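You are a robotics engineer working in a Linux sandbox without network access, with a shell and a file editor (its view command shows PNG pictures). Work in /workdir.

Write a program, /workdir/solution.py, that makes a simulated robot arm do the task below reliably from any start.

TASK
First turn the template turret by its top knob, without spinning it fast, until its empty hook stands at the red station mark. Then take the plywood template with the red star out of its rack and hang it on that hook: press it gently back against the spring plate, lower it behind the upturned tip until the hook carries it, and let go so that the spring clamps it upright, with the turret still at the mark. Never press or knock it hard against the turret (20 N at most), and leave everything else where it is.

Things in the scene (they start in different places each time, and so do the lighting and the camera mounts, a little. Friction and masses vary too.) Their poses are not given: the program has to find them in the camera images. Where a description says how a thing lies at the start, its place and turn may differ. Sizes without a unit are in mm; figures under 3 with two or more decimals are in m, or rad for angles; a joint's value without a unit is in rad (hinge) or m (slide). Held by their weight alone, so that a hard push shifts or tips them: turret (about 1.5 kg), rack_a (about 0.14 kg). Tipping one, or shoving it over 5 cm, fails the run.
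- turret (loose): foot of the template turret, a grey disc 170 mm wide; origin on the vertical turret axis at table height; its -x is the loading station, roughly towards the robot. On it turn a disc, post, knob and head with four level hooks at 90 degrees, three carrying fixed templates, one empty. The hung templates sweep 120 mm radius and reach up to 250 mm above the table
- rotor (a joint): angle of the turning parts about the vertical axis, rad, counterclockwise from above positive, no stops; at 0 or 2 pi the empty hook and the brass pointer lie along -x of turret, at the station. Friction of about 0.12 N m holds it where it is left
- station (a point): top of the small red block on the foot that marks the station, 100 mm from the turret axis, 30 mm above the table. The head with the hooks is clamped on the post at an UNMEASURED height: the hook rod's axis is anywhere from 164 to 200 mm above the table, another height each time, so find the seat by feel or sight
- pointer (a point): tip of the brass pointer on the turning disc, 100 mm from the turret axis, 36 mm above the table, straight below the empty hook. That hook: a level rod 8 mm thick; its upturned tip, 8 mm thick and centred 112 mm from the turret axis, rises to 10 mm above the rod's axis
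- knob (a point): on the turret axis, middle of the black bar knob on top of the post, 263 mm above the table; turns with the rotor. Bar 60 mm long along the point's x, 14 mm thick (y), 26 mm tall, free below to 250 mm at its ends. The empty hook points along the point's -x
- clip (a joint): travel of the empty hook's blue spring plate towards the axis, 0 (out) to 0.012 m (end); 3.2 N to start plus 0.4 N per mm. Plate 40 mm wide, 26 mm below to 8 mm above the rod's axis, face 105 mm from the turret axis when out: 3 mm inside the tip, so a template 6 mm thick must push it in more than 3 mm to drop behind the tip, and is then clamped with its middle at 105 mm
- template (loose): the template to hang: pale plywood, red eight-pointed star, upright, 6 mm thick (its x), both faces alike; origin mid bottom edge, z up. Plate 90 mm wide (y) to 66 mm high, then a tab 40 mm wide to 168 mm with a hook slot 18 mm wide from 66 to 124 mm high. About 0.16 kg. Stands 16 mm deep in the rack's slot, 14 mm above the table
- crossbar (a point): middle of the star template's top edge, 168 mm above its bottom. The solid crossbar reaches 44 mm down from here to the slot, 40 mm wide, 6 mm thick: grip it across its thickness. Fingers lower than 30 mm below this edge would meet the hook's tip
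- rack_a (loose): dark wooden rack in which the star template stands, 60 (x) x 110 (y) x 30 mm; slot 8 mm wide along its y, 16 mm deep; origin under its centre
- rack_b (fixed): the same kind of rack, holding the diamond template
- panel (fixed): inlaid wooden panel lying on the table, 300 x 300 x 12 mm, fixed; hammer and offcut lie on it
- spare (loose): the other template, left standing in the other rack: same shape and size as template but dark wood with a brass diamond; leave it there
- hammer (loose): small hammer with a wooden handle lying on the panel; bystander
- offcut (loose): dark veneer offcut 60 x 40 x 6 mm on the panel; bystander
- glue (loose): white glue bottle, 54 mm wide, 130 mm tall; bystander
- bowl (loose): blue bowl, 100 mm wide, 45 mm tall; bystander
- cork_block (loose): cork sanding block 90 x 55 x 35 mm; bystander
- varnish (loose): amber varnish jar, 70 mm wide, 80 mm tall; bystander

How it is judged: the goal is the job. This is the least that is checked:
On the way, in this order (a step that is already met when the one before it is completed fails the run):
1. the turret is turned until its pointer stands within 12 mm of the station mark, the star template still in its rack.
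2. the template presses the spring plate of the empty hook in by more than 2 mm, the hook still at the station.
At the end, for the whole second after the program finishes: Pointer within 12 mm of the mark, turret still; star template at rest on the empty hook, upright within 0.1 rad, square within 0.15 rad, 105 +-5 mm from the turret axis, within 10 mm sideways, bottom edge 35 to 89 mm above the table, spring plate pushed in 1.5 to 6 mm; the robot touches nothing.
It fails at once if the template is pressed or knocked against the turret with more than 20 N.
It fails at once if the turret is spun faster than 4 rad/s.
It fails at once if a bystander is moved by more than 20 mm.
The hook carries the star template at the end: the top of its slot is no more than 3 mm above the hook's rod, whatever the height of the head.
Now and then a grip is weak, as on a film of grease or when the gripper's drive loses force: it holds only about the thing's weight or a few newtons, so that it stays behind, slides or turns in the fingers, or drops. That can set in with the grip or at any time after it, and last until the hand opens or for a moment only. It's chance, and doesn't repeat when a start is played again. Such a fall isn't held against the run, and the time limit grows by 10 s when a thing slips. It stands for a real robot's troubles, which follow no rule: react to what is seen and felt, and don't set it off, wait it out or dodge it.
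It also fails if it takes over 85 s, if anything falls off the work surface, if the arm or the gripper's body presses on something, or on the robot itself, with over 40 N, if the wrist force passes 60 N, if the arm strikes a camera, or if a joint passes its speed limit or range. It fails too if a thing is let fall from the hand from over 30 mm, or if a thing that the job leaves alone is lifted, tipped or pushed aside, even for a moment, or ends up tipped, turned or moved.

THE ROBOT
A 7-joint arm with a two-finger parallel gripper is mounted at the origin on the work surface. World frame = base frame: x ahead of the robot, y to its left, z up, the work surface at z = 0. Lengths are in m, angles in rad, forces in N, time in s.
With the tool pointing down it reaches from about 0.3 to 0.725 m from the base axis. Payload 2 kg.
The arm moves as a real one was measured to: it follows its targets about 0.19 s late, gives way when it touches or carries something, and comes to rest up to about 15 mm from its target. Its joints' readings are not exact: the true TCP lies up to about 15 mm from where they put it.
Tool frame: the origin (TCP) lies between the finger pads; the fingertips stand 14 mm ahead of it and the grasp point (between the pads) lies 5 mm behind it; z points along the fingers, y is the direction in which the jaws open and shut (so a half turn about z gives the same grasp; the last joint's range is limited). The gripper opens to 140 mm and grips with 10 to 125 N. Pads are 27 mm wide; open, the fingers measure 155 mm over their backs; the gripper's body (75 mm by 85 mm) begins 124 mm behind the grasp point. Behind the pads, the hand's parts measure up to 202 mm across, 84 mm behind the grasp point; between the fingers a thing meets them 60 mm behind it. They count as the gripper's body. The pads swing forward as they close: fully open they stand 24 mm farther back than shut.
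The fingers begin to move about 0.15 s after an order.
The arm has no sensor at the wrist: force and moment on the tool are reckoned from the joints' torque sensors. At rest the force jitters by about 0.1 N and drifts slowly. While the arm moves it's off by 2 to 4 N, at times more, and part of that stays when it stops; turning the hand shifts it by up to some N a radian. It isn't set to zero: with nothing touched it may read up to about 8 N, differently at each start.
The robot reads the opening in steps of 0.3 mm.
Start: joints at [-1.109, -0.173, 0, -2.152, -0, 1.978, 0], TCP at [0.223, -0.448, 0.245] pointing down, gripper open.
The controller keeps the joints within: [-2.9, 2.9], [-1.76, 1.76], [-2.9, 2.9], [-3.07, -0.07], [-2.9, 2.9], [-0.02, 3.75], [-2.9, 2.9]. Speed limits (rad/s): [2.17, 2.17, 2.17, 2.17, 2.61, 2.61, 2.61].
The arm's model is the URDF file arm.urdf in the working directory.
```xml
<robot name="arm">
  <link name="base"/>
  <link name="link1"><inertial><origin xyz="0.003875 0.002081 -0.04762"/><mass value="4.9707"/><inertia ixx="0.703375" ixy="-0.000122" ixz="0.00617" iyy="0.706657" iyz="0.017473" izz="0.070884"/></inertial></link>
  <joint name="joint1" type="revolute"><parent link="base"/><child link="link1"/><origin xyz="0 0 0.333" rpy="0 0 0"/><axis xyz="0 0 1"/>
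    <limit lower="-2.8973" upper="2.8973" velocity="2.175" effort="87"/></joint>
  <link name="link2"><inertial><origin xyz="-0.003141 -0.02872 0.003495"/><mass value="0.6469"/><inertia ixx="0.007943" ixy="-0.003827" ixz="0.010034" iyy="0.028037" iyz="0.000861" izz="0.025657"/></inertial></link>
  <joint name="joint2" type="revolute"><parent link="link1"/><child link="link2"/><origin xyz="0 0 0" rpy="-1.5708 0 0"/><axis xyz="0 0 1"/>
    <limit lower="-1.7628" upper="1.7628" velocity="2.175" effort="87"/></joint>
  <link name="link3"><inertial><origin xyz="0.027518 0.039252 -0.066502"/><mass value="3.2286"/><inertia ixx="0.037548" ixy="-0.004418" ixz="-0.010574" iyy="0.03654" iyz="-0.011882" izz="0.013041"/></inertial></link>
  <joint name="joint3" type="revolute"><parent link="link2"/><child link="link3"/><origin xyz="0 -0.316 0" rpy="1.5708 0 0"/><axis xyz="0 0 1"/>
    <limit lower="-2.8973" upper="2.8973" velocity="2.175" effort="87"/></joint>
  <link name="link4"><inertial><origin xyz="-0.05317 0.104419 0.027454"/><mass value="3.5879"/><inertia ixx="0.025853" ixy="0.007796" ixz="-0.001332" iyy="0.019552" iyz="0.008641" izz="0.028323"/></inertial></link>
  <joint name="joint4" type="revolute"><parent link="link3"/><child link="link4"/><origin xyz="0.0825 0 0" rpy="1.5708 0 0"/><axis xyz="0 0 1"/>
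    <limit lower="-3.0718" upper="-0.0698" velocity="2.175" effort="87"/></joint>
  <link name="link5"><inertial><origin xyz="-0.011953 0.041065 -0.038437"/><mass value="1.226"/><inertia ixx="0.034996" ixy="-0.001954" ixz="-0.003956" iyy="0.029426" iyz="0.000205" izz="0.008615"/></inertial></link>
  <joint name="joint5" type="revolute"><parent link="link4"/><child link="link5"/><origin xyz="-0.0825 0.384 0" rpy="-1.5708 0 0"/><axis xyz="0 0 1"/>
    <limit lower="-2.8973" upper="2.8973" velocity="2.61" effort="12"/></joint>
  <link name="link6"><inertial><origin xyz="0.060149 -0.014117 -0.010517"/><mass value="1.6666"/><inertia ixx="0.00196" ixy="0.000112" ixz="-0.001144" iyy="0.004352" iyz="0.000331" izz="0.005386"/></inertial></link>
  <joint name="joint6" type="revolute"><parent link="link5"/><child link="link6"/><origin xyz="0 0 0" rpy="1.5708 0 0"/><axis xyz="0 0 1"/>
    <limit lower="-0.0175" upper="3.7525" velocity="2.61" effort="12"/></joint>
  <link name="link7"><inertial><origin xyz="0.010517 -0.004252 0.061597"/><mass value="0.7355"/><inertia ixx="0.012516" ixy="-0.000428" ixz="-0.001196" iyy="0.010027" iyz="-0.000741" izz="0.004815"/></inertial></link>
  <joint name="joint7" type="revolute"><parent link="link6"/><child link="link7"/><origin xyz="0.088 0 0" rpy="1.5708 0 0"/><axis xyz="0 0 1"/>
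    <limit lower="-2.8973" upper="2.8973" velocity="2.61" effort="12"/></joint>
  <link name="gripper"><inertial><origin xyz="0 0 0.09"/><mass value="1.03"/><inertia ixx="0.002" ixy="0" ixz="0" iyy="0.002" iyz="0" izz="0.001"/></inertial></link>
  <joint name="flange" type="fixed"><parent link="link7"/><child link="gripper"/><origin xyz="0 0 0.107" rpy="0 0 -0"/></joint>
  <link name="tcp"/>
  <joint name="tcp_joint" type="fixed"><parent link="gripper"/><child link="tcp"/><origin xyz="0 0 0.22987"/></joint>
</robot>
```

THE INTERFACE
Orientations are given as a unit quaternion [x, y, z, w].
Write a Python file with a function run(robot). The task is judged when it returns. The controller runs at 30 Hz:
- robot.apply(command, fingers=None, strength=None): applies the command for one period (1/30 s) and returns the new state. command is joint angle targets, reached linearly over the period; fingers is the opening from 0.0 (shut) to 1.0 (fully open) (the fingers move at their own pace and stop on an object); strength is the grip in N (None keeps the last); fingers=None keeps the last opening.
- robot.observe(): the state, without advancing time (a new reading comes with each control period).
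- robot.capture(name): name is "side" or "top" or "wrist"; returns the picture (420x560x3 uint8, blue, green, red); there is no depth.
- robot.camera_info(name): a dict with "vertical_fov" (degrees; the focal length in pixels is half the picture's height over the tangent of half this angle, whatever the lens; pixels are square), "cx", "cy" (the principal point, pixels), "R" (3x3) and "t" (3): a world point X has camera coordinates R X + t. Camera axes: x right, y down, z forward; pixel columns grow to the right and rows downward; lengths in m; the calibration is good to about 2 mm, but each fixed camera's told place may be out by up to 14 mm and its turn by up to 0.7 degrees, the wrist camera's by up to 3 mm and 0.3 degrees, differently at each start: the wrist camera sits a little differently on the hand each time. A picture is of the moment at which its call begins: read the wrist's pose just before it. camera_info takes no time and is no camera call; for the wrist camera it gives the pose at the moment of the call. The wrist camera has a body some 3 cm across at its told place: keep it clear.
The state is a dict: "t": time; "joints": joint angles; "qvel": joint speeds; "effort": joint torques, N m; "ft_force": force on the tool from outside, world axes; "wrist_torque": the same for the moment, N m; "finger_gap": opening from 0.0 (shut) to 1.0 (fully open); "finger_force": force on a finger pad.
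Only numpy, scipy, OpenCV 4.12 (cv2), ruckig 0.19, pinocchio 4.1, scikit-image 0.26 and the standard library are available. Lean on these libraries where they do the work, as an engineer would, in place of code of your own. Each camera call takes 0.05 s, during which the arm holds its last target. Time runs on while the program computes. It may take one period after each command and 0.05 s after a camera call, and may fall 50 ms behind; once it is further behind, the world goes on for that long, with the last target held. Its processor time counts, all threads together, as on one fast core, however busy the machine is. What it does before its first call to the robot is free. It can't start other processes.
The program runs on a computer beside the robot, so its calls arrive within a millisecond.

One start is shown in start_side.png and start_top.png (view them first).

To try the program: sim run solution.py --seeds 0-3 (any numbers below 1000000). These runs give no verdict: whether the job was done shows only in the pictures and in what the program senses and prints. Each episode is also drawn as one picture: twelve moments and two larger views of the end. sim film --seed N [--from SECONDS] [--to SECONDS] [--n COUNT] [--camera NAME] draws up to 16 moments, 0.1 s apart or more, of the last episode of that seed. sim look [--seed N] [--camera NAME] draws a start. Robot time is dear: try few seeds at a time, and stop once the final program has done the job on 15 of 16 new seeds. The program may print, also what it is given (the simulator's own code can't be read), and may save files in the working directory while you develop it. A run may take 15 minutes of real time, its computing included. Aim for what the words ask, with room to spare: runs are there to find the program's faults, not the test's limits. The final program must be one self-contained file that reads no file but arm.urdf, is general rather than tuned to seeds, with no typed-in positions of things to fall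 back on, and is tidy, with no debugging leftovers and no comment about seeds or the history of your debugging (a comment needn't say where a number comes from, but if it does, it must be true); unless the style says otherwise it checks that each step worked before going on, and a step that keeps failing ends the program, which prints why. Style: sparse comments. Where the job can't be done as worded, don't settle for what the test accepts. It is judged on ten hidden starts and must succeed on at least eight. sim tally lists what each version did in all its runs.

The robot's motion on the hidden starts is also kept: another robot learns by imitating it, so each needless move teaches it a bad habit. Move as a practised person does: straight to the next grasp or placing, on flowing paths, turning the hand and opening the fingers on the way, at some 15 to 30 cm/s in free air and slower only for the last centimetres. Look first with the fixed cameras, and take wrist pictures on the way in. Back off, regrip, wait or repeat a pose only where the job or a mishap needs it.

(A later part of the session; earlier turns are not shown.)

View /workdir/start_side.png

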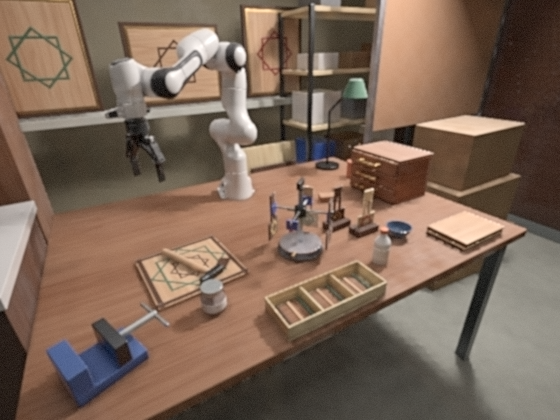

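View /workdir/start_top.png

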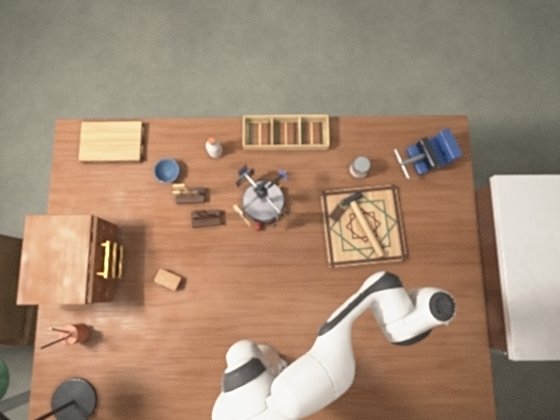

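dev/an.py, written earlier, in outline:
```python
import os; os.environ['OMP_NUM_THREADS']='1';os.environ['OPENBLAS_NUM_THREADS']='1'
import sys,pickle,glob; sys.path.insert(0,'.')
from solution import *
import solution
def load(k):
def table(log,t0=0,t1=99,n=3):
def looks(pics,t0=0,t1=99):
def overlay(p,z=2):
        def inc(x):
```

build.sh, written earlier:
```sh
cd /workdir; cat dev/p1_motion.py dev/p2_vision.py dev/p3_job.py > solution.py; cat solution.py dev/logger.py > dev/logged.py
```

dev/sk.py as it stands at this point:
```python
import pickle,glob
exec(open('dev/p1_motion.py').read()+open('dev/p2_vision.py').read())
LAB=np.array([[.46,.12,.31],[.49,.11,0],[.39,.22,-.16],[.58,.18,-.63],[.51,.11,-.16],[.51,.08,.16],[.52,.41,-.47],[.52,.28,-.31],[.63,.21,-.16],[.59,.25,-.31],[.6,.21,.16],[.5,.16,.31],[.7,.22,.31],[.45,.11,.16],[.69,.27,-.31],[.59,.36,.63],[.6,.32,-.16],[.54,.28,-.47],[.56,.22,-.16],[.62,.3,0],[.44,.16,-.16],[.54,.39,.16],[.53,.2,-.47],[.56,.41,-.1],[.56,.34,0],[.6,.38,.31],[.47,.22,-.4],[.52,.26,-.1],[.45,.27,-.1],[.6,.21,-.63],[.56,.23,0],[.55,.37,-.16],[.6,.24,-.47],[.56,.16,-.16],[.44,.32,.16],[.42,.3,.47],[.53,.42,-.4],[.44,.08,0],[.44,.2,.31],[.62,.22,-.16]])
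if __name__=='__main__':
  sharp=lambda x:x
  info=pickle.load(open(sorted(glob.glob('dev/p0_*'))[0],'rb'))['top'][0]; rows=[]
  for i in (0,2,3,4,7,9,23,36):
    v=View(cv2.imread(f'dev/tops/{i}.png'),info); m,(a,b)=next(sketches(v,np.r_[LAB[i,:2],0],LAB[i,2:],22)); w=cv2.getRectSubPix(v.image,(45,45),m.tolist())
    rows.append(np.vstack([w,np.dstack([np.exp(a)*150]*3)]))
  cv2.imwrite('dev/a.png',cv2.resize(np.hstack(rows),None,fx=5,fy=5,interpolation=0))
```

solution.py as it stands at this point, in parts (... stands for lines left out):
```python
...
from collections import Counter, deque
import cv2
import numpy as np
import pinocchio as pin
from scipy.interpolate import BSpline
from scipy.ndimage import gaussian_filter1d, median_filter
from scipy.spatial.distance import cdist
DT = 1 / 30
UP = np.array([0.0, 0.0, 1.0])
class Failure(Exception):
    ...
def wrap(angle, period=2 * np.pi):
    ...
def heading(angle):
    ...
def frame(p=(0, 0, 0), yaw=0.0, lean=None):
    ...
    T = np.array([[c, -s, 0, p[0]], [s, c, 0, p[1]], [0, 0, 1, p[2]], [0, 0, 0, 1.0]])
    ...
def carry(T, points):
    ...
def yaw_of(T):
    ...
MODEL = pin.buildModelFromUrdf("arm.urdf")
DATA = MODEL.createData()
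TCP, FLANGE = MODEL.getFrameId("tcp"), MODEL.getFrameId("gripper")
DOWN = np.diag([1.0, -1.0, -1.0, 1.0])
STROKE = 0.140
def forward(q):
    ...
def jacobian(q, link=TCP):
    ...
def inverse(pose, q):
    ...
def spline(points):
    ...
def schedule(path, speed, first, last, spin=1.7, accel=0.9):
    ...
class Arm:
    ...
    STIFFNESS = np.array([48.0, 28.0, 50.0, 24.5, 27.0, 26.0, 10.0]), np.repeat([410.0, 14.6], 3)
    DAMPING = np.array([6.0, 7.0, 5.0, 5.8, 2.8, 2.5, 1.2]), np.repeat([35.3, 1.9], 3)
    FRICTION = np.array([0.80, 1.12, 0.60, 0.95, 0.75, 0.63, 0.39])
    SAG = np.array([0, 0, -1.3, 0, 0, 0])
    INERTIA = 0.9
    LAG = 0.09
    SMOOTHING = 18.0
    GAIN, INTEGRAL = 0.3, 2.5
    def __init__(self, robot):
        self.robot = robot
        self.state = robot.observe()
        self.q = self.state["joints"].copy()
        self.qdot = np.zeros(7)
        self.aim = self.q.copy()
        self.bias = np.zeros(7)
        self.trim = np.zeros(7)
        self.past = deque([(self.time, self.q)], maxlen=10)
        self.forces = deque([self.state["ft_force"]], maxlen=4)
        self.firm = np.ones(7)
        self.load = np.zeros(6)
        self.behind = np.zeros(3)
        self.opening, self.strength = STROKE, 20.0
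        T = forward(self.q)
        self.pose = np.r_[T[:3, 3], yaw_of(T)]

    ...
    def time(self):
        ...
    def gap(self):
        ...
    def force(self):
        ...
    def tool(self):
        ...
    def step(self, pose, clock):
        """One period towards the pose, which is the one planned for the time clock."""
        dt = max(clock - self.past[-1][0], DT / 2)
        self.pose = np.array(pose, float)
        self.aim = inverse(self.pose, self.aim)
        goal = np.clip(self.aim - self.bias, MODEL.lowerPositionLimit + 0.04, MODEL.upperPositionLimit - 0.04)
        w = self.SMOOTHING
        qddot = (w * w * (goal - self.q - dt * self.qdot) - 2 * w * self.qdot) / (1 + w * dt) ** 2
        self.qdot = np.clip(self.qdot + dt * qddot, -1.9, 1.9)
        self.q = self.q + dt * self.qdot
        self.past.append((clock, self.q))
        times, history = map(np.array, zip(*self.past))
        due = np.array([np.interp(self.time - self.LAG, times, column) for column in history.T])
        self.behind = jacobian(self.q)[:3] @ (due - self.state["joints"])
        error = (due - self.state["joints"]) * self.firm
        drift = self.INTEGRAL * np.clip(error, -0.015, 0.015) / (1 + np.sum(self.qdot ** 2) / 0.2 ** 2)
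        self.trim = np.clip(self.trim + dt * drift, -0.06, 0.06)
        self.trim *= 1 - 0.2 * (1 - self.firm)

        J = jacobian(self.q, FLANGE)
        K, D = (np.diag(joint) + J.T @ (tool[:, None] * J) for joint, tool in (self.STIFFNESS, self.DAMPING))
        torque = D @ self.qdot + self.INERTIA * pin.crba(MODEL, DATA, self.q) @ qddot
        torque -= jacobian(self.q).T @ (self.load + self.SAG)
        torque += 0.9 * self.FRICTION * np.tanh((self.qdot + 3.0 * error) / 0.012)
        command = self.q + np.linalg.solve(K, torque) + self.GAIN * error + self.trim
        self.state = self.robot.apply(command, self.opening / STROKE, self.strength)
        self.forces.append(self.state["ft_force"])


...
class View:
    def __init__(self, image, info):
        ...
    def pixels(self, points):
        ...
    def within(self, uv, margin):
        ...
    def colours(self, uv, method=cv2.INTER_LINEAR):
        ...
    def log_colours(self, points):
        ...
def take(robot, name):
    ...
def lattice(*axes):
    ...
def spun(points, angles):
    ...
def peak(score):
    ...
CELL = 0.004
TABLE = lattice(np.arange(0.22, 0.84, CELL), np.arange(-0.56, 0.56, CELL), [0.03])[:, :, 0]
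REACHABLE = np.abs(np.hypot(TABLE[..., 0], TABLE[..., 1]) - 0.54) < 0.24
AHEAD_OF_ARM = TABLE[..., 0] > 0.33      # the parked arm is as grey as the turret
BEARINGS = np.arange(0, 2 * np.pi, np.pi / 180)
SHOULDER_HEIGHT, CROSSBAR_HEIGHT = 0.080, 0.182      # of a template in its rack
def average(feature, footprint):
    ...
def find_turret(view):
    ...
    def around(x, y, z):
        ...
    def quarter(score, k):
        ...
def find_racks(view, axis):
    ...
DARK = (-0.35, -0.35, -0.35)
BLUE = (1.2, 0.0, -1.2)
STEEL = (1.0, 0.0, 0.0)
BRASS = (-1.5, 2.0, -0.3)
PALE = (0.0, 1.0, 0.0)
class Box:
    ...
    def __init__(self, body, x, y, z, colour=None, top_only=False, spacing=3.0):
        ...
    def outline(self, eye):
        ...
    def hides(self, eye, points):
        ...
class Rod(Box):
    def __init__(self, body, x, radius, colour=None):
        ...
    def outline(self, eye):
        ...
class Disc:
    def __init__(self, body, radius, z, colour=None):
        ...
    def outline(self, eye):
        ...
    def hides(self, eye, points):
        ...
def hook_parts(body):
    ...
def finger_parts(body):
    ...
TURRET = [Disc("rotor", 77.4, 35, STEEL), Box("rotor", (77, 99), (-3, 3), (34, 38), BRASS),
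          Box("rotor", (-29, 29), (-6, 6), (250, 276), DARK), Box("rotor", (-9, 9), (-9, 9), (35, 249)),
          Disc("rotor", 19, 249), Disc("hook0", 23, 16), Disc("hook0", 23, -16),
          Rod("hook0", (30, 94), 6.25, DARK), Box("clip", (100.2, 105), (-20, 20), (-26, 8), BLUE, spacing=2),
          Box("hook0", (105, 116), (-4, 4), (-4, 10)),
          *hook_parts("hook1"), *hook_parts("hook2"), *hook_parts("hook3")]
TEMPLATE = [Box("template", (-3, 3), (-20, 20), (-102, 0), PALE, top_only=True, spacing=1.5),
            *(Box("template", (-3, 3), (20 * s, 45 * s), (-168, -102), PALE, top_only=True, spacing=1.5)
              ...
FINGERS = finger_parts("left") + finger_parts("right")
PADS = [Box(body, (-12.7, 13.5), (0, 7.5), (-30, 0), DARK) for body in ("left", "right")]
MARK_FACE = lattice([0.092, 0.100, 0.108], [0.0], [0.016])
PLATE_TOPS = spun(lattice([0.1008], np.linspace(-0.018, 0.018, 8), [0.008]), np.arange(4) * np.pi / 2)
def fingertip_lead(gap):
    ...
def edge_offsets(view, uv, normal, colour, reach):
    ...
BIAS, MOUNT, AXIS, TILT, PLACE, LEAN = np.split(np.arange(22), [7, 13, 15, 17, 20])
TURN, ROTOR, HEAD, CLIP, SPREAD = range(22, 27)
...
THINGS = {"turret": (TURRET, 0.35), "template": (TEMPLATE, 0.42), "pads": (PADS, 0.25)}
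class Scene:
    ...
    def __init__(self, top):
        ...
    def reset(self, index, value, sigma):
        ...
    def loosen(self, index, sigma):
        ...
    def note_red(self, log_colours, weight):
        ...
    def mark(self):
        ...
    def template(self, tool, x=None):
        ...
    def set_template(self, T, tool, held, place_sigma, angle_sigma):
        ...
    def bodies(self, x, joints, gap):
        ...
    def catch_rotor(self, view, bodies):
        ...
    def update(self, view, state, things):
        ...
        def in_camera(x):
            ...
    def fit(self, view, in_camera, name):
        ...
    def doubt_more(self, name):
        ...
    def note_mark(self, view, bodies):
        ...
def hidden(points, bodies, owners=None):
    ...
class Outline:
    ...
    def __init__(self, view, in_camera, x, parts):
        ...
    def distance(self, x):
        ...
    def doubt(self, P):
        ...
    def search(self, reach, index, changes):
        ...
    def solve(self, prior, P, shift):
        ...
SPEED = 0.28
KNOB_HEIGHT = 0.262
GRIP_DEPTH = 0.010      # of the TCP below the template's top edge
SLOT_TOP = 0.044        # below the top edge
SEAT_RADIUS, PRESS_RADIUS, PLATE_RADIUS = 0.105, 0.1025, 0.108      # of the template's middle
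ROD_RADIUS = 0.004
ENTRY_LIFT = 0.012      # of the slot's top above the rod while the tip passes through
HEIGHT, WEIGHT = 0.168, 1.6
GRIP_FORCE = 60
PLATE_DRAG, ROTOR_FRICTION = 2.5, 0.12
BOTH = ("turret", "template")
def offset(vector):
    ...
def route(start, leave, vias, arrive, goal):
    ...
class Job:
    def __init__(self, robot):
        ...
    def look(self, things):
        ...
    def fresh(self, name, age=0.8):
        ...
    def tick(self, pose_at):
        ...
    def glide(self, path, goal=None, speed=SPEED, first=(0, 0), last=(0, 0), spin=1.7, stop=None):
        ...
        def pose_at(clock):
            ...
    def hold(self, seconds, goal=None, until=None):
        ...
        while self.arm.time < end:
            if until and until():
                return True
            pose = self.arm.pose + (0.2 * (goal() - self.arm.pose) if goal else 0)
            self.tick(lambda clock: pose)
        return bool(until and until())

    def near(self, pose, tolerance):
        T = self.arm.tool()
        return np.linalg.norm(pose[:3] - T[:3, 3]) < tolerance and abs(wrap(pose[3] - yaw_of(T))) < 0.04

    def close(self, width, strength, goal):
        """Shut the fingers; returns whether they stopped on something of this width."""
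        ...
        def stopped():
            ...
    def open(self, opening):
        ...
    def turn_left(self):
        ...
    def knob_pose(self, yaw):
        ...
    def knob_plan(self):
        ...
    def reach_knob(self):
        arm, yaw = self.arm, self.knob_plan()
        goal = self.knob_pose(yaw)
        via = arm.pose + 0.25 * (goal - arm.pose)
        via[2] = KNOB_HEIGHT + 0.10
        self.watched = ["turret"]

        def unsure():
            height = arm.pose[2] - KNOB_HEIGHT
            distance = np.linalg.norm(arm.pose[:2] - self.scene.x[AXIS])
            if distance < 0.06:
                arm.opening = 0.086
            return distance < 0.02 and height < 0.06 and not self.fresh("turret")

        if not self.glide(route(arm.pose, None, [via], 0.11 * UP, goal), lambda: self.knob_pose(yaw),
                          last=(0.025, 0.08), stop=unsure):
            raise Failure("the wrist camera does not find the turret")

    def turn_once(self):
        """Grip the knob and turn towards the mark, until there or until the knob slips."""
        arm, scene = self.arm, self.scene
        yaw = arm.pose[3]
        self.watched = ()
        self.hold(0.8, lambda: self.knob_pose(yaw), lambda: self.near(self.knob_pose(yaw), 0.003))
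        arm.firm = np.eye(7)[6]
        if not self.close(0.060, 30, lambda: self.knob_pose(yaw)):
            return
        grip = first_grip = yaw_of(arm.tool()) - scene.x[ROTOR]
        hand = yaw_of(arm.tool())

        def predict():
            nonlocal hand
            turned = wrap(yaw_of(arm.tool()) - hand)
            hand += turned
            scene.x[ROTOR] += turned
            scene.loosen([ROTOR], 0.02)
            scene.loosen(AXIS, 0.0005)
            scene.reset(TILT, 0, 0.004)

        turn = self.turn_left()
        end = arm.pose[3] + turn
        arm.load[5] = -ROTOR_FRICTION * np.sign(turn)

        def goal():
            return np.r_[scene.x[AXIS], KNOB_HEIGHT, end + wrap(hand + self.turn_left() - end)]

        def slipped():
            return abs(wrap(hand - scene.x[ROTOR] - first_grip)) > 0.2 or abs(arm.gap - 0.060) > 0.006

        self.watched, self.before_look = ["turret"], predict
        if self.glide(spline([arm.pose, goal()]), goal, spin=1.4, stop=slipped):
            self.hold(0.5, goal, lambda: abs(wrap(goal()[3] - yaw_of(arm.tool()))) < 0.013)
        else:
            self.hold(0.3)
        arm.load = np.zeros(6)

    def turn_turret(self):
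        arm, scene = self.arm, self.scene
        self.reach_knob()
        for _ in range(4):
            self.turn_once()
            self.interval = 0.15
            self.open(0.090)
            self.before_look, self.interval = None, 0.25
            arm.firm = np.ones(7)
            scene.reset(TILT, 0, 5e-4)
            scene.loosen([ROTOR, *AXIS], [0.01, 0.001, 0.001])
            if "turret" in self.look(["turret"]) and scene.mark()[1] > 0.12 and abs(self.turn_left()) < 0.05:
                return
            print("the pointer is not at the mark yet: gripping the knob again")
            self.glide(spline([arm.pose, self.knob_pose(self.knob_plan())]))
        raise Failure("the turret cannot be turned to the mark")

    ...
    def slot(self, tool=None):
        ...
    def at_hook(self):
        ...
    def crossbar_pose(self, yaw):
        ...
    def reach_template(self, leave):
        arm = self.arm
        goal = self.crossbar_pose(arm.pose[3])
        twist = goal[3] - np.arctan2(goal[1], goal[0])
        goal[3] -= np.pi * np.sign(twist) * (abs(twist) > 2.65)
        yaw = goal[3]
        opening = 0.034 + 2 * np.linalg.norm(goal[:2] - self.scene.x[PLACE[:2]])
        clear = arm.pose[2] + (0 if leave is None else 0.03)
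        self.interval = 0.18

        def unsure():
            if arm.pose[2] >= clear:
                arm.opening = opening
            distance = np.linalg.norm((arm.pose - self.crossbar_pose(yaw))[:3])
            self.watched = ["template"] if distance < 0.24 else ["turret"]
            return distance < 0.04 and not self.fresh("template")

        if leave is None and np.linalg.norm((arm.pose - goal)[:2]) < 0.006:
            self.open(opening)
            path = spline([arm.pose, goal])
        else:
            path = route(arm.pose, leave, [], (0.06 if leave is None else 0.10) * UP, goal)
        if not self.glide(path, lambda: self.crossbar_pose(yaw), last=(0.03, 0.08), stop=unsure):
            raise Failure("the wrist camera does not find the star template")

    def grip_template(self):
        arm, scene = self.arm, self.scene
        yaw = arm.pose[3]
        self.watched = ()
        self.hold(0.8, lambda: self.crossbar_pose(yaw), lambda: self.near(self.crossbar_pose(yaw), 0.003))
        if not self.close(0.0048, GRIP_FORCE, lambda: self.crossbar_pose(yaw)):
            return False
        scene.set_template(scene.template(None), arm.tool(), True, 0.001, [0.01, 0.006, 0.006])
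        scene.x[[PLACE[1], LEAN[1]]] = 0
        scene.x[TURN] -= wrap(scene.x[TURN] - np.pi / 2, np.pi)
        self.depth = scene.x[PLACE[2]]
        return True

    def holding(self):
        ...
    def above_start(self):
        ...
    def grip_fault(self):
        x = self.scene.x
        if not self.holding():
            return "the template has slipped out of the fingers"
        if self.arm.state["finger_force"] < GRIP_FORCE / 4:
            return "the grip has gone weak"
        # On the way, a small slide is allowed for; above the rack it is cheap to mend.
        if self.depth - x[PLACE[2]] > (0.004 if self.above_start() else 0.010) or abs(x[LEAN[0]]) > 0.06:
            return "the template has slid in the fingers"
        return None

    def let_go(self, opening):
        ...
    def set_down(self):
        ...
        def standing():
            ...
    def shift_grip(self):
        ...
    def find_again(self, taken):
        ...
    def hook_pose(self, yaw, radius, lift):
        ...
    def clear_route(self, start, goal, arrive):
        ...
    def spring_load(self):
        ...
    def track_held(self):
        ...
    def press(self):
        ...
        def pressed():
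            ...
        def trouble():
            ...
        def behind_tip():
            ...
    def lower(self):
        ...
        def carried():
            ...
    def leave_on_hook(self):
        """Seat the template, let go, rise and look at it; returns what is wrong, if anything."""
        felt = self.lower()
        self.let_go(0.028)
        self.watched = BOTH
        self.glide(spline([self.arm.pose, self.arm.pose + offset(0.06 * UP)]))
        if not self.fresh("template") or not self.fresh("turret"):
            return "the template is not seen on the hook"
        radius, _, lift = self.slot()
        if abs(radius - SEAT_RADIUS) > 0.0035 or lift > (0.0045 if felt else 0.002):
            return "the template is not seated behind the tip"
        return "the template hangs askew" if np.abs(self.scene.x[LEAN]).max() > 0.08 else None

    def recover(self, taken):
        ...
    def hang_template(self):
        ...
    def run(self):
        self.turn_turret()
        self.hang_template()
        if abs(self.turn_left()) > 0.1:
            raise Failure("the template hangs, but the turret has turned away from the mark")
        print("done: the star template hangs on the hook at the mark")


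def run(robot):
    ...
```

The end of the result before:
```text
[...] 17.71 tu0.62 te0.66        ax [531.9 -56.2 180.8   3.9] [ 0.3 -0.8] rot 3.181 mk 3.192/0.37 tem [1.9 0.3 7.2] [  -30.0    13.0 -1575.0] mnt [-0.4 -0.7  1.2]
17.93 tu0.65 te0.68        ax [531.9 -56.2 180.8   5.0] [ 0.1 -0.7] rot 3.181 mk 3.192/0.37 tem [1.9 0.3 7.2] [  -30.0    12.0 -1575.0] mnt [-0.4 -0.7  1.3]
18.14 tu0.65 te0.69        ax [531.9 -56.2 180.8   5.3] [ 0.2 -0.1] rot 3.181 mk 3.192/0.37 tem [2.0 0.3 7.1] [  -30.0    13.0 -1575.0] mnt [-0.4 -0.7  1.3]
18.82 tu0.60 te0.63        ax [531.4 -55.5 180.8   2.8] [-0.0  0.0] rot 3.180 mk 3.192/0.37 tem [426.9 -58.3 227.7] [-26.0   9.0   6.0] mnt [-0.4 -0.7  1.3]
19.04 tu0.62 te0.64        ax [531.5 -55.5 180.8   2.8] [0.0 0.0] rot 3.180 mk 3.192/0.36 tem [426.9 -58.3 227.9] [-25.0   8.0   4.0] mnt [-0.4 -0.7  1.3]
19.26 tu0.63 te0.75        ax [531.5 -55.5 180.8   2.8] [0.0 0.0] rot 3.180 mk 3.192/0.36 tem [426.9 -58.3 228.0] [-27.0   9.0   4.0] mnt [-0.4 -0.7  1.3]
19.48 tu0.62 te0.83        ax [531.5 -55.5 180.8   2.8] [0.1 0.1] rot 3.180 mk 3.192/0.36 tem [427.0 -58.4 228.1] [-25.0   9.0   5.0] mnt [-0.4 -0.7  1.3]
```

```bash
cd /workdir && python - <<'E'
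import sys; sys.path.insert(0,'dev')
from an import *
for k,a,b in(('-2',15.6,16.3),('-4',10.2,10.8)):
    log,_,_=load(k); print([(round(l['s']['t'],2),round(l['s']['finger_force']),round(l['s']['finger_gap']*140,1)) for l in log if a<l['s']['t']<b])
E
```

```text
[(15.62, 59, 3.3), (15.71, 59, 3.3), (15.74, 59, 3.3), (15.78, 59, 3.3), (15.81, 59, 3.3), (15.84, 59, 3.3), (15.93, 19, 5.3), (15.96, 13, 5.3), (15.99, 12, 5.3), (16.02, 58, 3.3), (16.06, 57, 3.3), (16.14, 57, 3.3), (16.18, 57, 3.3), (16.21, 57, 3.3), (16.24, 57, 3.3), (16.27, 57, 3.3)]
[(10.21, 58, 3.3), (10.24, 58, 3.3), (10.28, 58, 3.3), (10.31, 58, 3.3), (10.39, 58, 3.3), (10.43, 59, 3.3), (10.46, 30, 4.6), (10.49, 11, 5.6), (10.53, 6, 5.6), (10.61, 5, 5.6), (10.64, 5, 5.6), (10.68, 5, 5.6), (10.71, 5, 5.6), (10.74, 5, 5.6)]
```

```bash
cd /workdir && python - <<'E'
p=open('dev/p1_motion.py').read()
def rep(a,b):
    global p
    assert p.count(a)==1,(p.count(a),a); p=p.replace(a,b)
def cut(a,b,new):
    global p
    i=p.index(a); j=p.index(b,i); p=p[:i]+new+p[j:]
rep('''        self.firm = np.ones(7)
        self.load = np.zeros(6)
        self.behind = np.zeros(3)
''','''        self.squeezes = deque([0.0], maxlen=5)
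        self.firm = np.ones(7)          # per joint, how much of its error is corrected
        self.load = np.zeros(6)         # expected force and moment on the tool
        self.behind = np.zeros(3)       # where the TCP is due, less where it is
''')
rep('''        self.forces.append(self.state["ft_force"])
''','''        self.forces.append(self.state["ft_force"])
        self.squeezes.append(self.state["finger_force"])
''')
open('dev/p1_motion.py','w').write(p)
p=open('dev/p3_job.py').read()
cut("        if self.arm.state[\"finger_force\"] < GRIP_FORCE / 4:","            return \"the template has slid",'''        # Above the place it stood, a fault is cheap to mend; on the way a flicker or a small slide is borne.
        squeezes = self.arm.squeezes
        squeeze, slack = (squeezes[-1], 0.004) if self.above_start() else (max(squeezes), 0.010)
        if squeeze < GRIP_FORCE / 4:
            return "the grip has gone weak"
        if self.depth - x[PLACE[2]] > slack or abs(x[LEAN[0]]) > 0.06:
''')
rep('''    def near(self, pose, tolerance):''','''    def approach(self, name, path, goal, unsure):
        """Go to a grip; if the thing is not seen shortly before it, rise for a better view."""
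        for _ in range(3):
            if self.glide(path, goal, last=(0.028, 0.08), stop=unsure):
                return
            self.rise(0.07)
            path = route(self.arm.pose, None, [], 0.06 * UP, goal())
        raise Failure(f"the wrist camera does not find the {name}")

    def rise(self, height):
        self.glide(spline([self.arm.pose, self.arm.pose + offset(height * UP)]))

    def near(self, pose, tolerance):''')
cut("        if not self.glide(route(arm.pose, None, [via]","    def turn_once",'''        self.approach("turret", route(arm.pose, None, [via], 0.11 * UP, goal), lambda: self.knob_pose(yaw), unsure)

''')
cut("        if not self.glide(path, lambda: self.crossbar_pose(yaw)","    def grip_template",'''        self.approach("star template", path, lambda: self.crossbar_pose(yaw), unsure)

''')
rep("        self.glide(spline([self.arm.pose, self.arm.pose + offset(0.06 * UP)]))\n","        self.rise(0.06)\n")
rep('''        for _ in range(4):
            self.turn_once()
''','''        for attempt in range(4):
            if attempt:
                print("the pointer is not at the mark yet: gripping the knob again")
                self.glide(spline([arm.pose, self.knob_pose(self.knob_plan())]))
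            self.turn_once()
''')
rep('''            print("the pointer is not at the mark yet: gripping the knob again")
            self.glide(spline([arm.pose, self.knob_pose(self.knob_plan())]))
        raise''','''        raise''')
rep("grip = first_grip = yaw_of(arm.tool()) - scene.x[ROTOR]\n        hand = yaw_of(arm.tool())\n","hand = yaw_of(arm.tool())\n        grip = hand - scene.x[ROTOR]\n")
rep("scene.x[ROTOR] - first_grip","scene.x[ROTOR] - grip")
rep('''        print("done: the star template hangs on the hook at the mark")''','''        print(f"done: the star template hangs {1000 * self.slot()[0]:.1f} mm from the axis, "
              f"the pointer stands {100 * abs(self.turn_left()):.1f} mm from the mark")''')
open('dev/p3_job.py','w').write(p)
E
sh dev/build.sh; python -m pyflakes solution.py 2>&1 | head; awk 'length>120{print FILENAME":"NR}' solution.py; wc -l solution.py; python - <<'E'
import re,collections
s=open('/workdir/solution.py').read(); c=collections.Counter(re.findall(r'[A-Za-z_]\w+',re.sub(r'#.*|""".*?"""','',s)))
d=set(re.findall(r'def (\w+)',s))|set(re.findall(r'\b[A-Z_]{3,}\b',s))|set(re.findall(r'self\.(\w+)',s))
print([n for n in d if c[n]<2])
E
cat dev/p3_job.py
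```

```text
1160 solution.py
['q', 'LOCAL_WORLD_ALIGNED', 'BORDER_REPLICATE', 'J', 'INTER_CUBIC', 'z', 'BORDER_CONSTANT', 'INTER_LINEAR', 'x', 'H', 'P']

# ---------------------------------------------------------------- the job

SPEED = 0.28
KNOB_HEIGHT = 0.262
GRIP_DEPTH = 0.010      # of the TCP below the template's top edge
SLOT_TOP = 0.044        # below the top edge
SEAT_RADIUS, PRESS_RADIUS, PLATE_RADIUS = 0.105, 0.1025, 0.108      # of the template's middle
ROD_RADIUS = 0.004
ENTRY_LIFT = 0.012      # of the slot's top above the rod while the tip passes through
HEIGHT, WEIGHT = 0.168, 1.6
GRIP_FORCE = 60
PLATE_DRAG, ROTOR_FRICTION = 2.5, 0.12
BOTH = ("turret", "template")


def offset(vector):
    return np.r_[vector, 0.0]


def route(start, leave, vias, arrive, goal):
    """Path that runs straight for half of the vectors leave and arrive at its ends and is rounded between."""
    head = [] if leave is None else [start + offset(0.02 * leave), start + offset(leave)]
    tail = [] if arrive is None else [goal + offset(arrive), goal + offset(0.02 * arrive)]
    return spline([start, *head, *vias, *tail, goal])


class Job:
    def __init__(self, robot):
        self.robot = robot
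        self.scene = Scene(take(robot, "top"))
        self.arm = Arm(robot)
        self.watched, self.interval = (), 0.25
        self.looked, self.seen = -1.0, {}
        self.before_look = self.path = self.depth = None
        self.look(["pads"])

    # ------------------------------------------------------------ moving and looking

    def look(self, things):
        state = self.arm.state
        if self.before_look:
            self.before_look()
        found = self.scene.update(take(self.robot, "wrist"), state, things)
        self.looked = state["t"]
        self.seen.update({name: state["t"] for name in found})
        self.arm.state = self.robot.observe()
        return found

    def fresh(self, name, age=0.8):
        return self.arm.time - self.seen.get(name, -np.inf) < age

    def tick(self, pose_at):
        picture = self.watched and self.arm.time - self.looked > self.interval
        clock = self.arm.time + DT + (0.025 if picture else 0)
        self.arm.bias += 0.2 * (self.scene.x[BIAS] - self.arm.bias)
        self.arm.step(pose_at(clock), clock)
        if picture:
            self.look(self.watched)

    def glide(self, path, goal=None, speed=SPEED, first=(0, 0), last=(0, 0), spin=1.7, stop=None):
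        """Follow a path whose end moves with goal(). Returns False if stop() cut it short."""
        poses = schedule(path, speed, first, last, spin)
        times = self.arm.time + DT * np.arange(len(poses))
        progress = np.cumsum(np.r_[0, np.linalg.norm(np.diff(poses, axis=0) * [1, 1, 1, 0.1], axis=1)])
        blend = np.sin(np.pi / 2 * np.minimum(progress / (0.7 * progress[-1] + 1e-9), 1)) ** 2
        shift = np.zeros(4)

        def pose_at(clock):
            return np.array([np.interp(clock, times, column) for column in (poses + np.outer(blend, shift)).T])

        while self.arm.time < times[-1]:
            if goal:
                shift += 0.2 * (goal() - path[-1] - shift)
            self.tick(pose_at)
            if stop and stop():
                return False
        return True

    def hold(self, seconds, goal=None, until=None):
        """Stay, or creep after goal(), for at most so long; returns whether until() came true."""
        end = self.arm.time + seconds
        while self.arm.time < end:
            if until and until():
                return True
            pose = self.arm.pose + (0.2 * (goal() - self.arm.pose) if goal else 0)
            self.tick(lambda clock: pose)
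        return bool(until and until())

    def approach(self, name, path, goal, unsure):
        """Go to a grip; if the thing is not seen shortly before it, rise for a better view."""
        for _ in range(3):
            if self.glide(path, goal, last=(0.028, 0.08), stop=unsure):
                return
            self.rise(0.07)
            path = route(self.arm.pose, None, [], 0.06 * UP, goal())
        raise Failure(f"the wrist camera does not find the {name}")

    def rise(self, height):
        self.glide(spline([self.arm.pose, self.arm.pose + offset(height * UP)]))

    def near(self, pose, tolerance):
        T = self.arm.tool()
        return np.linalg.norm(pose[:3] - T[:3, 3]) < tolerance and abs(wrap(pose[3] - yaw_of(T))) < 0.04

    def close(self, width, strength, goal):
        """Shut the fingers; returns whether they stopped on something of this width."""
        arm = self.arm
        arm.opening, arm.strength = 0.0, strength
        gaps = deque([np.inf], maxlen=3)

        def stopped():
            gaps.append(arm.gap)
            return np.ptp(gaps) < 0.0005 and (arm.state["finger_force"] > 3 or arm.gap < width + 0.004)

        self.hold(0.2, goal)
        self.hold(1.0, goal, stopped)
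        return abs(arm.gap - width) < 0.003

    def open(self, opening):
        self.arm.opening = opening
        if not self.hold(1.0, until=lambda: self.arm.gap > max(opening - 0.012, 0.8 * opening)):
            raise Failure("the fingers do not open")

    # ------------------------------------------------------------ turning the turret

    def turn_left(self):
        return wrap(self.scene.mark()[0] - self.scene.x[ROTOR])

    def knob_pose(self, yaw):
        """The grip on the two ends of the knob that is nearest to the given yaw."""
        x = self.scene.x
        return np.r_[x[AXIS], KNOB_HEIGHT, yaw + wrap(x[ROTOR] + np.pi / 2 - yaw, np.pi)]

    def knob_plan(self):
        """The yaw at which to grip, such that the last joint has room for the whole turn."""
        middle = np.arctan2(*self.scene.x[AXIS][::-1])
        turn = self.turn_left()
        return self.knob_pose(middle - np.sign(turn) * min(abs(turn) / 2, 0.8))[3]

    def reach_knob(self):
        arm, yaw = self.arm, self.knob_plan()
        goal = self.knob_pose(yaw)
        via = arm.pose + 0.25 * (goal - arm.pose)
        via[2] = KNOB_HEIGHT + 0.10
        self.watched = ["turret"]

        def unsure():
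            height = arm.pose[2] - KNOB_HEIGHT
            distance = np.linalg.norm(arm.pose[:2] - self.scene.x[AXIS])
            if distance < 0.06:
                arm.opening = 0.086
            return distance < 0.02 and height < 0.06 and not self.fresh("turret")

        self.approach("turret", route(arm.pose, None, [via], 0.11 * UP, goal), lambda: self.knob_pose(yaw), unsure)

    def turn_once(self):
        """Grip the knob and turn towards the mark, until there or until the knob slips."""
        arm, scene = self.arm, self.scene
        yaw = arm.pose[3]
        self.watched = ()
        self.hold(0.8, lambda: self.knob_pose(yaw), lambda: self.near(self.knob_pose(yaw), 0.003))
        arm.firm = np.eye(7)[6]
        if not self.close(0.060, 30, lambda: self.knob_pose(yaw)):
            return
        hand = yaw_of(arm.tool())
        grip = hand - scene.x[ROTOR]

        def predict():
            nonlocal hand
            turned = wrap(yaw_of(arm.tool()) - hand)
            hand += turned
            scene.x[ROTOR] += turned
            scene.loosen([ROTOR], 0.02)
            scene.loosen(AXIS, 0.0005)
            scene.reset(TILT, 0, 0.004)

        turn = self.turn_left()
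        end = arm.pose[3] + turn
        arm.load[5] = -ROTOR_FRICTION * np.sign(turn)

        def goal():
            return np.r_[scene.x[AXIS], KNOB_HEIGHT, end + wrap(hand + self.turn_left() - end)]

        def slipped():
            return abs(wrap(hand - scene.x[ROTOR] - grip)) > 0.2 or abs(arm.gap - 0.060) > 0.006

        self.watched, self.before_look = ["turret"], predict
        if self.glide(spline([arm.pose, goal()]), goal, spin=1.4, stop=slipped):
            self.hold(0.5, goal, lambda: abs(wrap(goal()[3] - yaw_of(arm.tool()))) < 0.013)
        else:
            self.hold(0.3)
        arm.load = np.zeros(6)

    def turn_turret(self):
        arm, scene = self.arm, self.scene
        self.reach_knob()
        for attempt in range(4):
            if attempt:
                print("the pointer is not at the mark yet: gripping the knob again")
                self.glide(spline([arm.pose, self.knob_pose(self.knob_plan())]))
            self.turn_once()
            self.interval = 0.15
            self.open(0.090)
            self.before_look, self.interval = None, 0.25
            arm.firm = np.ones(7)
            scene.reset(TILT, 0, 5e-4)
            scene.loosen([ROTOR, *AXIS], [0.01, 0.001, 0.001])
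            if "turret" in self.look(["turret"]) and scene.mark()[1] > 0.12 and abs(self.turn_left()) < 0.05:
                return
        raise Failure("the turret cannot be turned to the mark")

    # ------------------------------------------------------------ taking the template

    def slot(self, tool=None):
        """Top of the template's slot: how far out along the empty hook, to its side, and above its rod."""
        x = self.scene.x
        rod = frame([*x[AXIS], x[HEAD] + ROD_RADIUS], x[ROTOR])
        return carry(np.linalg.inv(rod) @ self.scene.template(self.arm.tool() if tool is None else tool),
                     -SLOT_TOP * UP)

    def at_hook(self):
        radius, side, lift = self.slot()
        return np.hypot(radius, side) < 0.122 and lift > -0.014

    def crossbar_pose(self, yaw):
        """The grip straight above the place where the template is supported, even if it leans."""
        T = self.scene.template(None)
        support = carry(T, -(SLOT_TOP if self.at_hook() else HEIGHT) * UP)
        return np.r_[support[:2], T[2, 3] - GRIP_DEPTH, yaw + wrap(yaw_of(T) + np.pi / 2 - yaw, np.pi)]

    def reach_template(self, leave):
        arm = self.arm
        goal = self.crossbar_pose(arm.pose[3])
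        twist = goal[3] - np.arctan2(goal[1], goal[0])
        goal[3] -= np.pi * np.sign(twist) * (abs(twist) > 2.65)
        yaw = goal[3]
        opening = 0.034 + 2 * np.linalg.norm(goal[:2] - self.scene.x[PLACE[:2]])
        clear = arm.pose[2] + (0 if leave is None else 0.03)
        self.interval = 0.18

        def unsure():
            if arm.pose[2] >= clear:
                arm.opening = opening
            distance = np.linalg.norm((arm.pose - self.crossbar_pose(yaw))[:3])
            self.watched = ["template"] if distance < 0.24 else ["turret"]
            return distance < 0.04 and not self.fresh("template")

        if leave is None and np.linalg.norm((arm.pose - goal)[:2]) < 0.006:
            self.open(opening)
            path = spline([arm.pose, goal])
        else:
            path = route(arm.pose, leave, [], (0.06 if leave is None else 0.10) * UP, goal)
        self.approach("star template", path, lambda: self.crossbar_pose(yaw), unsure)

    def grip_template(self):
        arm, scene = self.arm, self.scene
        yaw = arm.pose[3]
        self.watched = ()
        self.hold(0.8, lambda: self.crossbar_pose(yaw), lambda: self.near(self.crossbar_pose(yaw), 0.003))
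        if not self.close(0.0048, GRIP_FORCE, lambda: self.crossbar_pose(yaw)):
            return False
        scene.set_template(scene.template(None), arm.tool(), True, 0.001, [0.01, 0.006, 0.006])
        scene.x[[PLACE[1], LEAN[1]]] = 0
        scene.x[TURN] -= wrap(scene.x[TURN] - np.pi / 2, np.pi)
        self.depth = scene.x[PLACE[2]]
        return True

    def holding(self):
        return self.scene.held and self.arm.gap > 0.0015

    def above_start(self):
        return np.linalg.norm((self.arm.pose - self.path[0])[:2]) < 0.0015

    def grip_fault(self):
        x = self.scene.x
        if not self.holding():
            return "the template has slipped out of the fingers"
        # Above the place it stood, a fault is cheap to mend; on the way a flicker or a small slide is borne.
        squeezes = self.arm.squeezes
        squeeze, slack = (squeezes[-1], 0.004) if self.above_start() else (max(squeezes), 0.010)
        if squeeze < GRIP_FORCE / 4:
            return "the grip has gone weak"
        if self.depth - x[PLACE[2]] > slack or abs(x[LEAN[0]]) > 0.06:
            return "the template has slid in the fingers"
        return None

    def let_go(self, opening):
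        """Take the arm's force off the template and open the fingers."""
        arm, scene = self.arm, self.scene
        pose = np.r_[arm.tool()[:3, 3], arm.pose[3]]
        if self.at_hook():
            pose[:2] = self.hook_pose(pose[3], SEAT_RADIUS, 0)[:2]
        arm.load, arm.firm = np.zeros(6), np.zeros(7)
        self.watched, self.before_look = (), None
        self.hold(0.2, lambda: pose)
        self.open(opening)
        scene.x[LEAN[1]] = 0
        scene.set_template(scene.template(arm.tool()), None, False, 0.002, [0.01, 0.01, 0.02])
        scene.reset([CLIP], 0.003 * self.at_hook(), 0.002)
        scene.reset(TILT, 0, 5e-4)
        scene.loosen([ROTOR, *AXIS], [0.01, 0.001, 0.001])
        arm.firm = np.ones(7)

    def set_down(self):
        """Stand the template where it was taken if it is still above there, else on a free spot on its way."""
        arm, path, scene = self.arm, self.path, self.scene
        if self.above_start():
            spot, floor = path[0], path[0, 2] + GRIP_DEPTH - HEIGHT
        else:
            things = np.array([scene.rack[:2], scene.spare[:2], scene.x[AXIS]])
            lack = np.maximum([0.115, 0.125, 0.16] - cdist(path[:, :2], things), 0).sum(axis=1)
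            spot, floor = path[np.argmin(np.linalg.norm((path - arm.pose)[:, :2], axis=1) + 20 * lack)], 0.0

        def standing():
            return np.r_[spot[:2], floor + HEIGHT - scene.x[PLACE[2]] - 0.002, spot[3]]

        arm.load = np.r_[-WEIGHT * UP, 0, 0, 0]
        above = np.r_[spot[:2], arm.pose[2], spot[3]]
        self.glide(route(arm.pose, None, [above], 0.6 * (above - standing())[:3], standing()), standing, speed=0.2,
                   last=(0.025, 0.06), stop=lambda: not self.holding() or arm.behind[2] < -0.007)
        self.hold(0.2)

    def shift_grip(self):
        """Open the fingers, but too little for the standing template to topple, and put them in place again."""
        arm, scene = self.arm, self.scene
        self.let_go(0.019)
        T = scene.template(None)
        upright = frame(carry(T, -HEIGHT * UP) + HEIGHT * UP, yaw_of(T))
        scene.set_template(upright, None, False, 0.002, [0.01, 0.01, 0.02])
        self.glide(spline([arm.pose, self.crossbar_pose(arm.pose[3])]), speed=0.06)

    def find_again(self, taken):
        """Look for the template where it was taken and on the hook."""
        arm, scene, x = self.arm, self.scene, self.scene.x
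        seat = np.r_[x[AXIS], x[HEAD] + ROD_RADIUS + SLOT_TOP] + SEAT_RADIUS * heading(x[ROTOR])
        arm.load, arm.firm = np.zeros(6), np.ones(7)
        self.watched, self.before_look = (), None
        self.open(0.06)
        self.hold(0.3)
        for place in (taken, frame(seat, x[ROTOR])):
            scene.set_template(place, None, False, [0.008, 0.008, 0.003], [0.02, 0.04, 0.03])
            if self.look(["template"]):
                return
        raise Failure("the template has fallen and stands neither where it was taken nor on the hook")

    # ------------------------------------------------------------ hanging it

    def hook_pose(self, yaw, radius, lift):
        """Tool pose that puts the top of the held template's slot so far out and above the rod."""
        x = self.scene.x
        yaw = yaw + wrap(x[ROTOR] + np.pi / 2 - yaw, np.pi)
        slot = carry(self.scene.template(frame(yaw=yaw) @ DOWN), -SLOT_TOP * UP)
        return np.r_[np.r_[x[AXIS], x[HEAD] + ROD_RADIUS + lift] + radius * heading(x[ROTOR]) - slot, yaw]

    def clear_route(self, start, goal, arrive):
        """The shortest of some paths that keeps the held template clear of the spare and the hung ones."""
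        x, spare = self.scene.x, self.scene.spare
        width = lattice([0.0], np.linspace(-0.045, 0.045, 7), [0.0]).reshape(-1, 3)
        tops = np.vstack([np.r_[spare[:2], CROSSBAR_HEIGHT] + spun(width, spare[2:])[0],
                          np.r_[x[AXIS], x[HEAD] + ROD_RADIUS + SLOT_TOP] + np.vstack(
                              spun(width + [SEAT_RADIUS, 0, 0], x[ROTOR] + np.arange(1, 4) * np.pi / 2))])
        ahead = goal + offset(arrive) - start
        side = offset(np.cross(UP, ahead[:3]) / np.linalg.norm(ahead[:2]))
        level, high = max(0.245, goal[2]), 0.43
        choices = [(level, [])] + [(level, [start + along * ahead + aside * side]) for along in (0.05, 0.3, 0.6, 0.9)
                                   for aside in (-0.2, -0.14, -0.09, -0.05, 0.05, 0.09, 0.14, 0.2)]
        choices.append((high, [start, start + ahead]))
        best = np.inf, None
        for height, vias in choices:
            path = route(start, (height - start[2]) * UP, [np.r_[v[:2], height, v[3]] for v in vias], arrive, goal)
            poses = path[::5]
            edge = (poses[:, None, :3] + spun(width, poses[:, 3] + np.pi / 2)).reshape(-1, 3)
            above = np.maximum(edge[:, 2:] + GRIP_DEPTH - HEIGHT - tops[:, 2], 0)
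            room = np.hypot(cdist(edge[:, :2], tops[:, :2]), above).min(axis=1)
            reach = np.hypot(poses[:, 0], poses[:, 1])
            lack = max(min(0.045, room[:len(width)].min() - 0.003) - room.min(), 0) \
                + max(0.3 - reach.min(), 0) + max(reach.max() - max(reach[0], reach[-1]) - 0.01, 0)
            cost = np.linalg.norm(np.diff(path[:, :3], axis=0), axis=1).sum() + 40 * lack
            best = min(best, (cost, path), key=lambda item: item[0])
        return best[1]

    def spring_load(self):
        """What the template's weight and the spring plate do to the tool at the planned pose."""
        radius, side, _ = self.slot(frame(self.arm.pose[:3], self.arm.pose[3]) @ DOWN)
        spring = np.interp(PLATE_RADIUS - radius, [0, 0.003, 0.012], [0, 3.6, 7.0]) * (abs(side) < 0.02)
        push = spring * heading(self.scene.x[ROTOR])
        return np.r_[push - WEIGHT * UP, np.cross(-0.055 * UP, push)]

    def track_held(self):
        scene = self.scene
        scene.loosen([*PLACE[::2], LEAN[0]], [0.0003, 0.002, 0.01])
        if self.at_hook():
            scene.reset([CLIP], max(PLATE_RADIUS - self.slot()[0], 0), 0.0015)
            scene.reset(TILT, 0, 0.002)
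            scene.loosen([LEAN[1], ROTOR], [0.01, 0.003])

    def press(self):
        """Carry the template to the hook and press the spring plate in; returns what went wrong, if anything."""
        arm, scene = self.arm, self.scene
        yaw = self.hook_pose(arm.pose[3], PRESS_RADIUS, ENTRY_LIFT)[3]
        out, free_force = heading(scene.x[ROTOR]), arm.force
        fault = None

        def pressed():
            return self.hook_pose(yaw, PRESS_RADIUS, ENTRY_LIFT)

        def trouble():
            nonlocal fault, free_force
            arm.load = self.spring_load()
            if not self.at_hook():
                free_force = arm.force
            elif np.linalg.norm(arm.behind) > 0.007 or np.linalg.norm(arm.force - free_force) > 11:
                fault = "the template meets the hook wrongly"
            fault = self.grip_fault() or fault
            return fault

        def behind_tip():
            return trouble() or out @ (arm.tool()[:3, 3] - pressed()[:3]) < 0.0015

        self.watched, self.before_look = BOTH, self.track_held
        self.interval = 0.18
        if self.at_hook():
            path = spline([arm.pose, pressed() + offset(0.003 * out), pressed()])
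        else:
            path = self.path = self.clear_route(arm.pose, pressed(), 0.085 * out)
        if self.glide(path, pressed, first=(0.02, 0.10), last=(0.026, 0.04), stop=trouble):
            if not self.hold(1.0, pressed, behind_tip):
                fault = "the spring plate does not give way"
        return fault

    def lower(self):
        """Lower the template onto the rod; returns whether the rod was felt through a sound grip."""
        arm = self.arm
        yaw, force, load = arm.pose[3], arm.force, arm.load
        heights = deque([np.inf], maxlen=4)

        def carried():
            heights.append(arm.tool()[2, 3])
            arm.load = arm.load + 0.4 * (load + np.r_[PLATE_DRAG * UP, 0, 0, 0] - arm.load)
            stalled = np.ptp(heights) < 0.0004 and -arm.behind[2] > (0.0015 if self.slot()[2] < 0.002 else 0.006)
            return stalled or arm.force[2] - force[2] > 10 or not self.holding()

        path = spline([arm.pose, self.hook_pose(yaw, PRESS_RADIUS, -0.009)])
        felt = not self.glide(path, speed=0.03, last=(0.014, 0.014), stop=carried) or self.hold(0.3, until=carried)
        return felt and self.slot()[2] < 0.0025 and not self.grip_fault()

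    def leave_on_hook(self):
        """Seat the template, let go, rise and look at it; returns what is wrong, if anything."""
        felt = self.lower()
        self.let_go(0.028)
        self.watched = BOTH
        self.rise(0.06)
        if not self.fresh("template") or not self.fresh("turret"):
            return "the template is not seen on the hook"
        radius, _, lift = self.slot()
        if abs(radius - SEAT_RADIUS) > 0.0035 or lift > (0.0045 if felt else 0.002):
            return "the template is not seated behind the tip"
        return "the template hangs askew" if np.abs(self.scene.x[LEAN]).max() > 0.08 else None

    def recover(self, taken):
        """Bring the open fingers round the template's crossbar again."""
        if self.holding():
            self.set_down()
        if self.holding():
            self.shift_grip()
            return
        if self.arm.opening == 0 or not self.fresh("template"):
            self.find_again(taken)
        self.reach_template(None)

    def hang_template(self):
        scene = self.scene
        self.reach_template(0.08 * UP)
        # The wrist camera has now told how far the top camera's fix of the racks was out.
        correction = np.r_[scene.x[PLACE[:2]] - scene.rack[:2], 0]
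        scene.rack, scene.spare = scene.rack + correction, scene.spare + correction
        for tries_left in range(4, -1, -1):
            taken = scene.template(None)
            fault = self.press() if self.grip_template() else "the fingers have missed the template"
            if fault is None or (self.holding() and self.at_hook() and self.slot()[0] < SEAT_RADIUS + 0.001):
                fault = self.leave_on_hook()
            if fault is None:
                return
            if not tries_left:
                raise Failure(f"the template cannot be hung: {fault}")
            print(f"{fault}: taking the template again")
            self.recover(taken)

    def run(self):
        self.turn_turret()
        self.hang_template()
        if abs(self.turn_left()) > 0.1:
            raise Failure("the template hangs, but the turret has turned away from the mark")
        print(f"done: the star template hangs {1000 * self.slot()[0]:.1f} mm from the axis, "
              f"the pointer stands {100 * abs(self.turn_left()):.1f} mm from the mark")


def run(robot):
    try:
        Job(robot).run()
    except Failure as failure:
        print("stopped:", failure)
```

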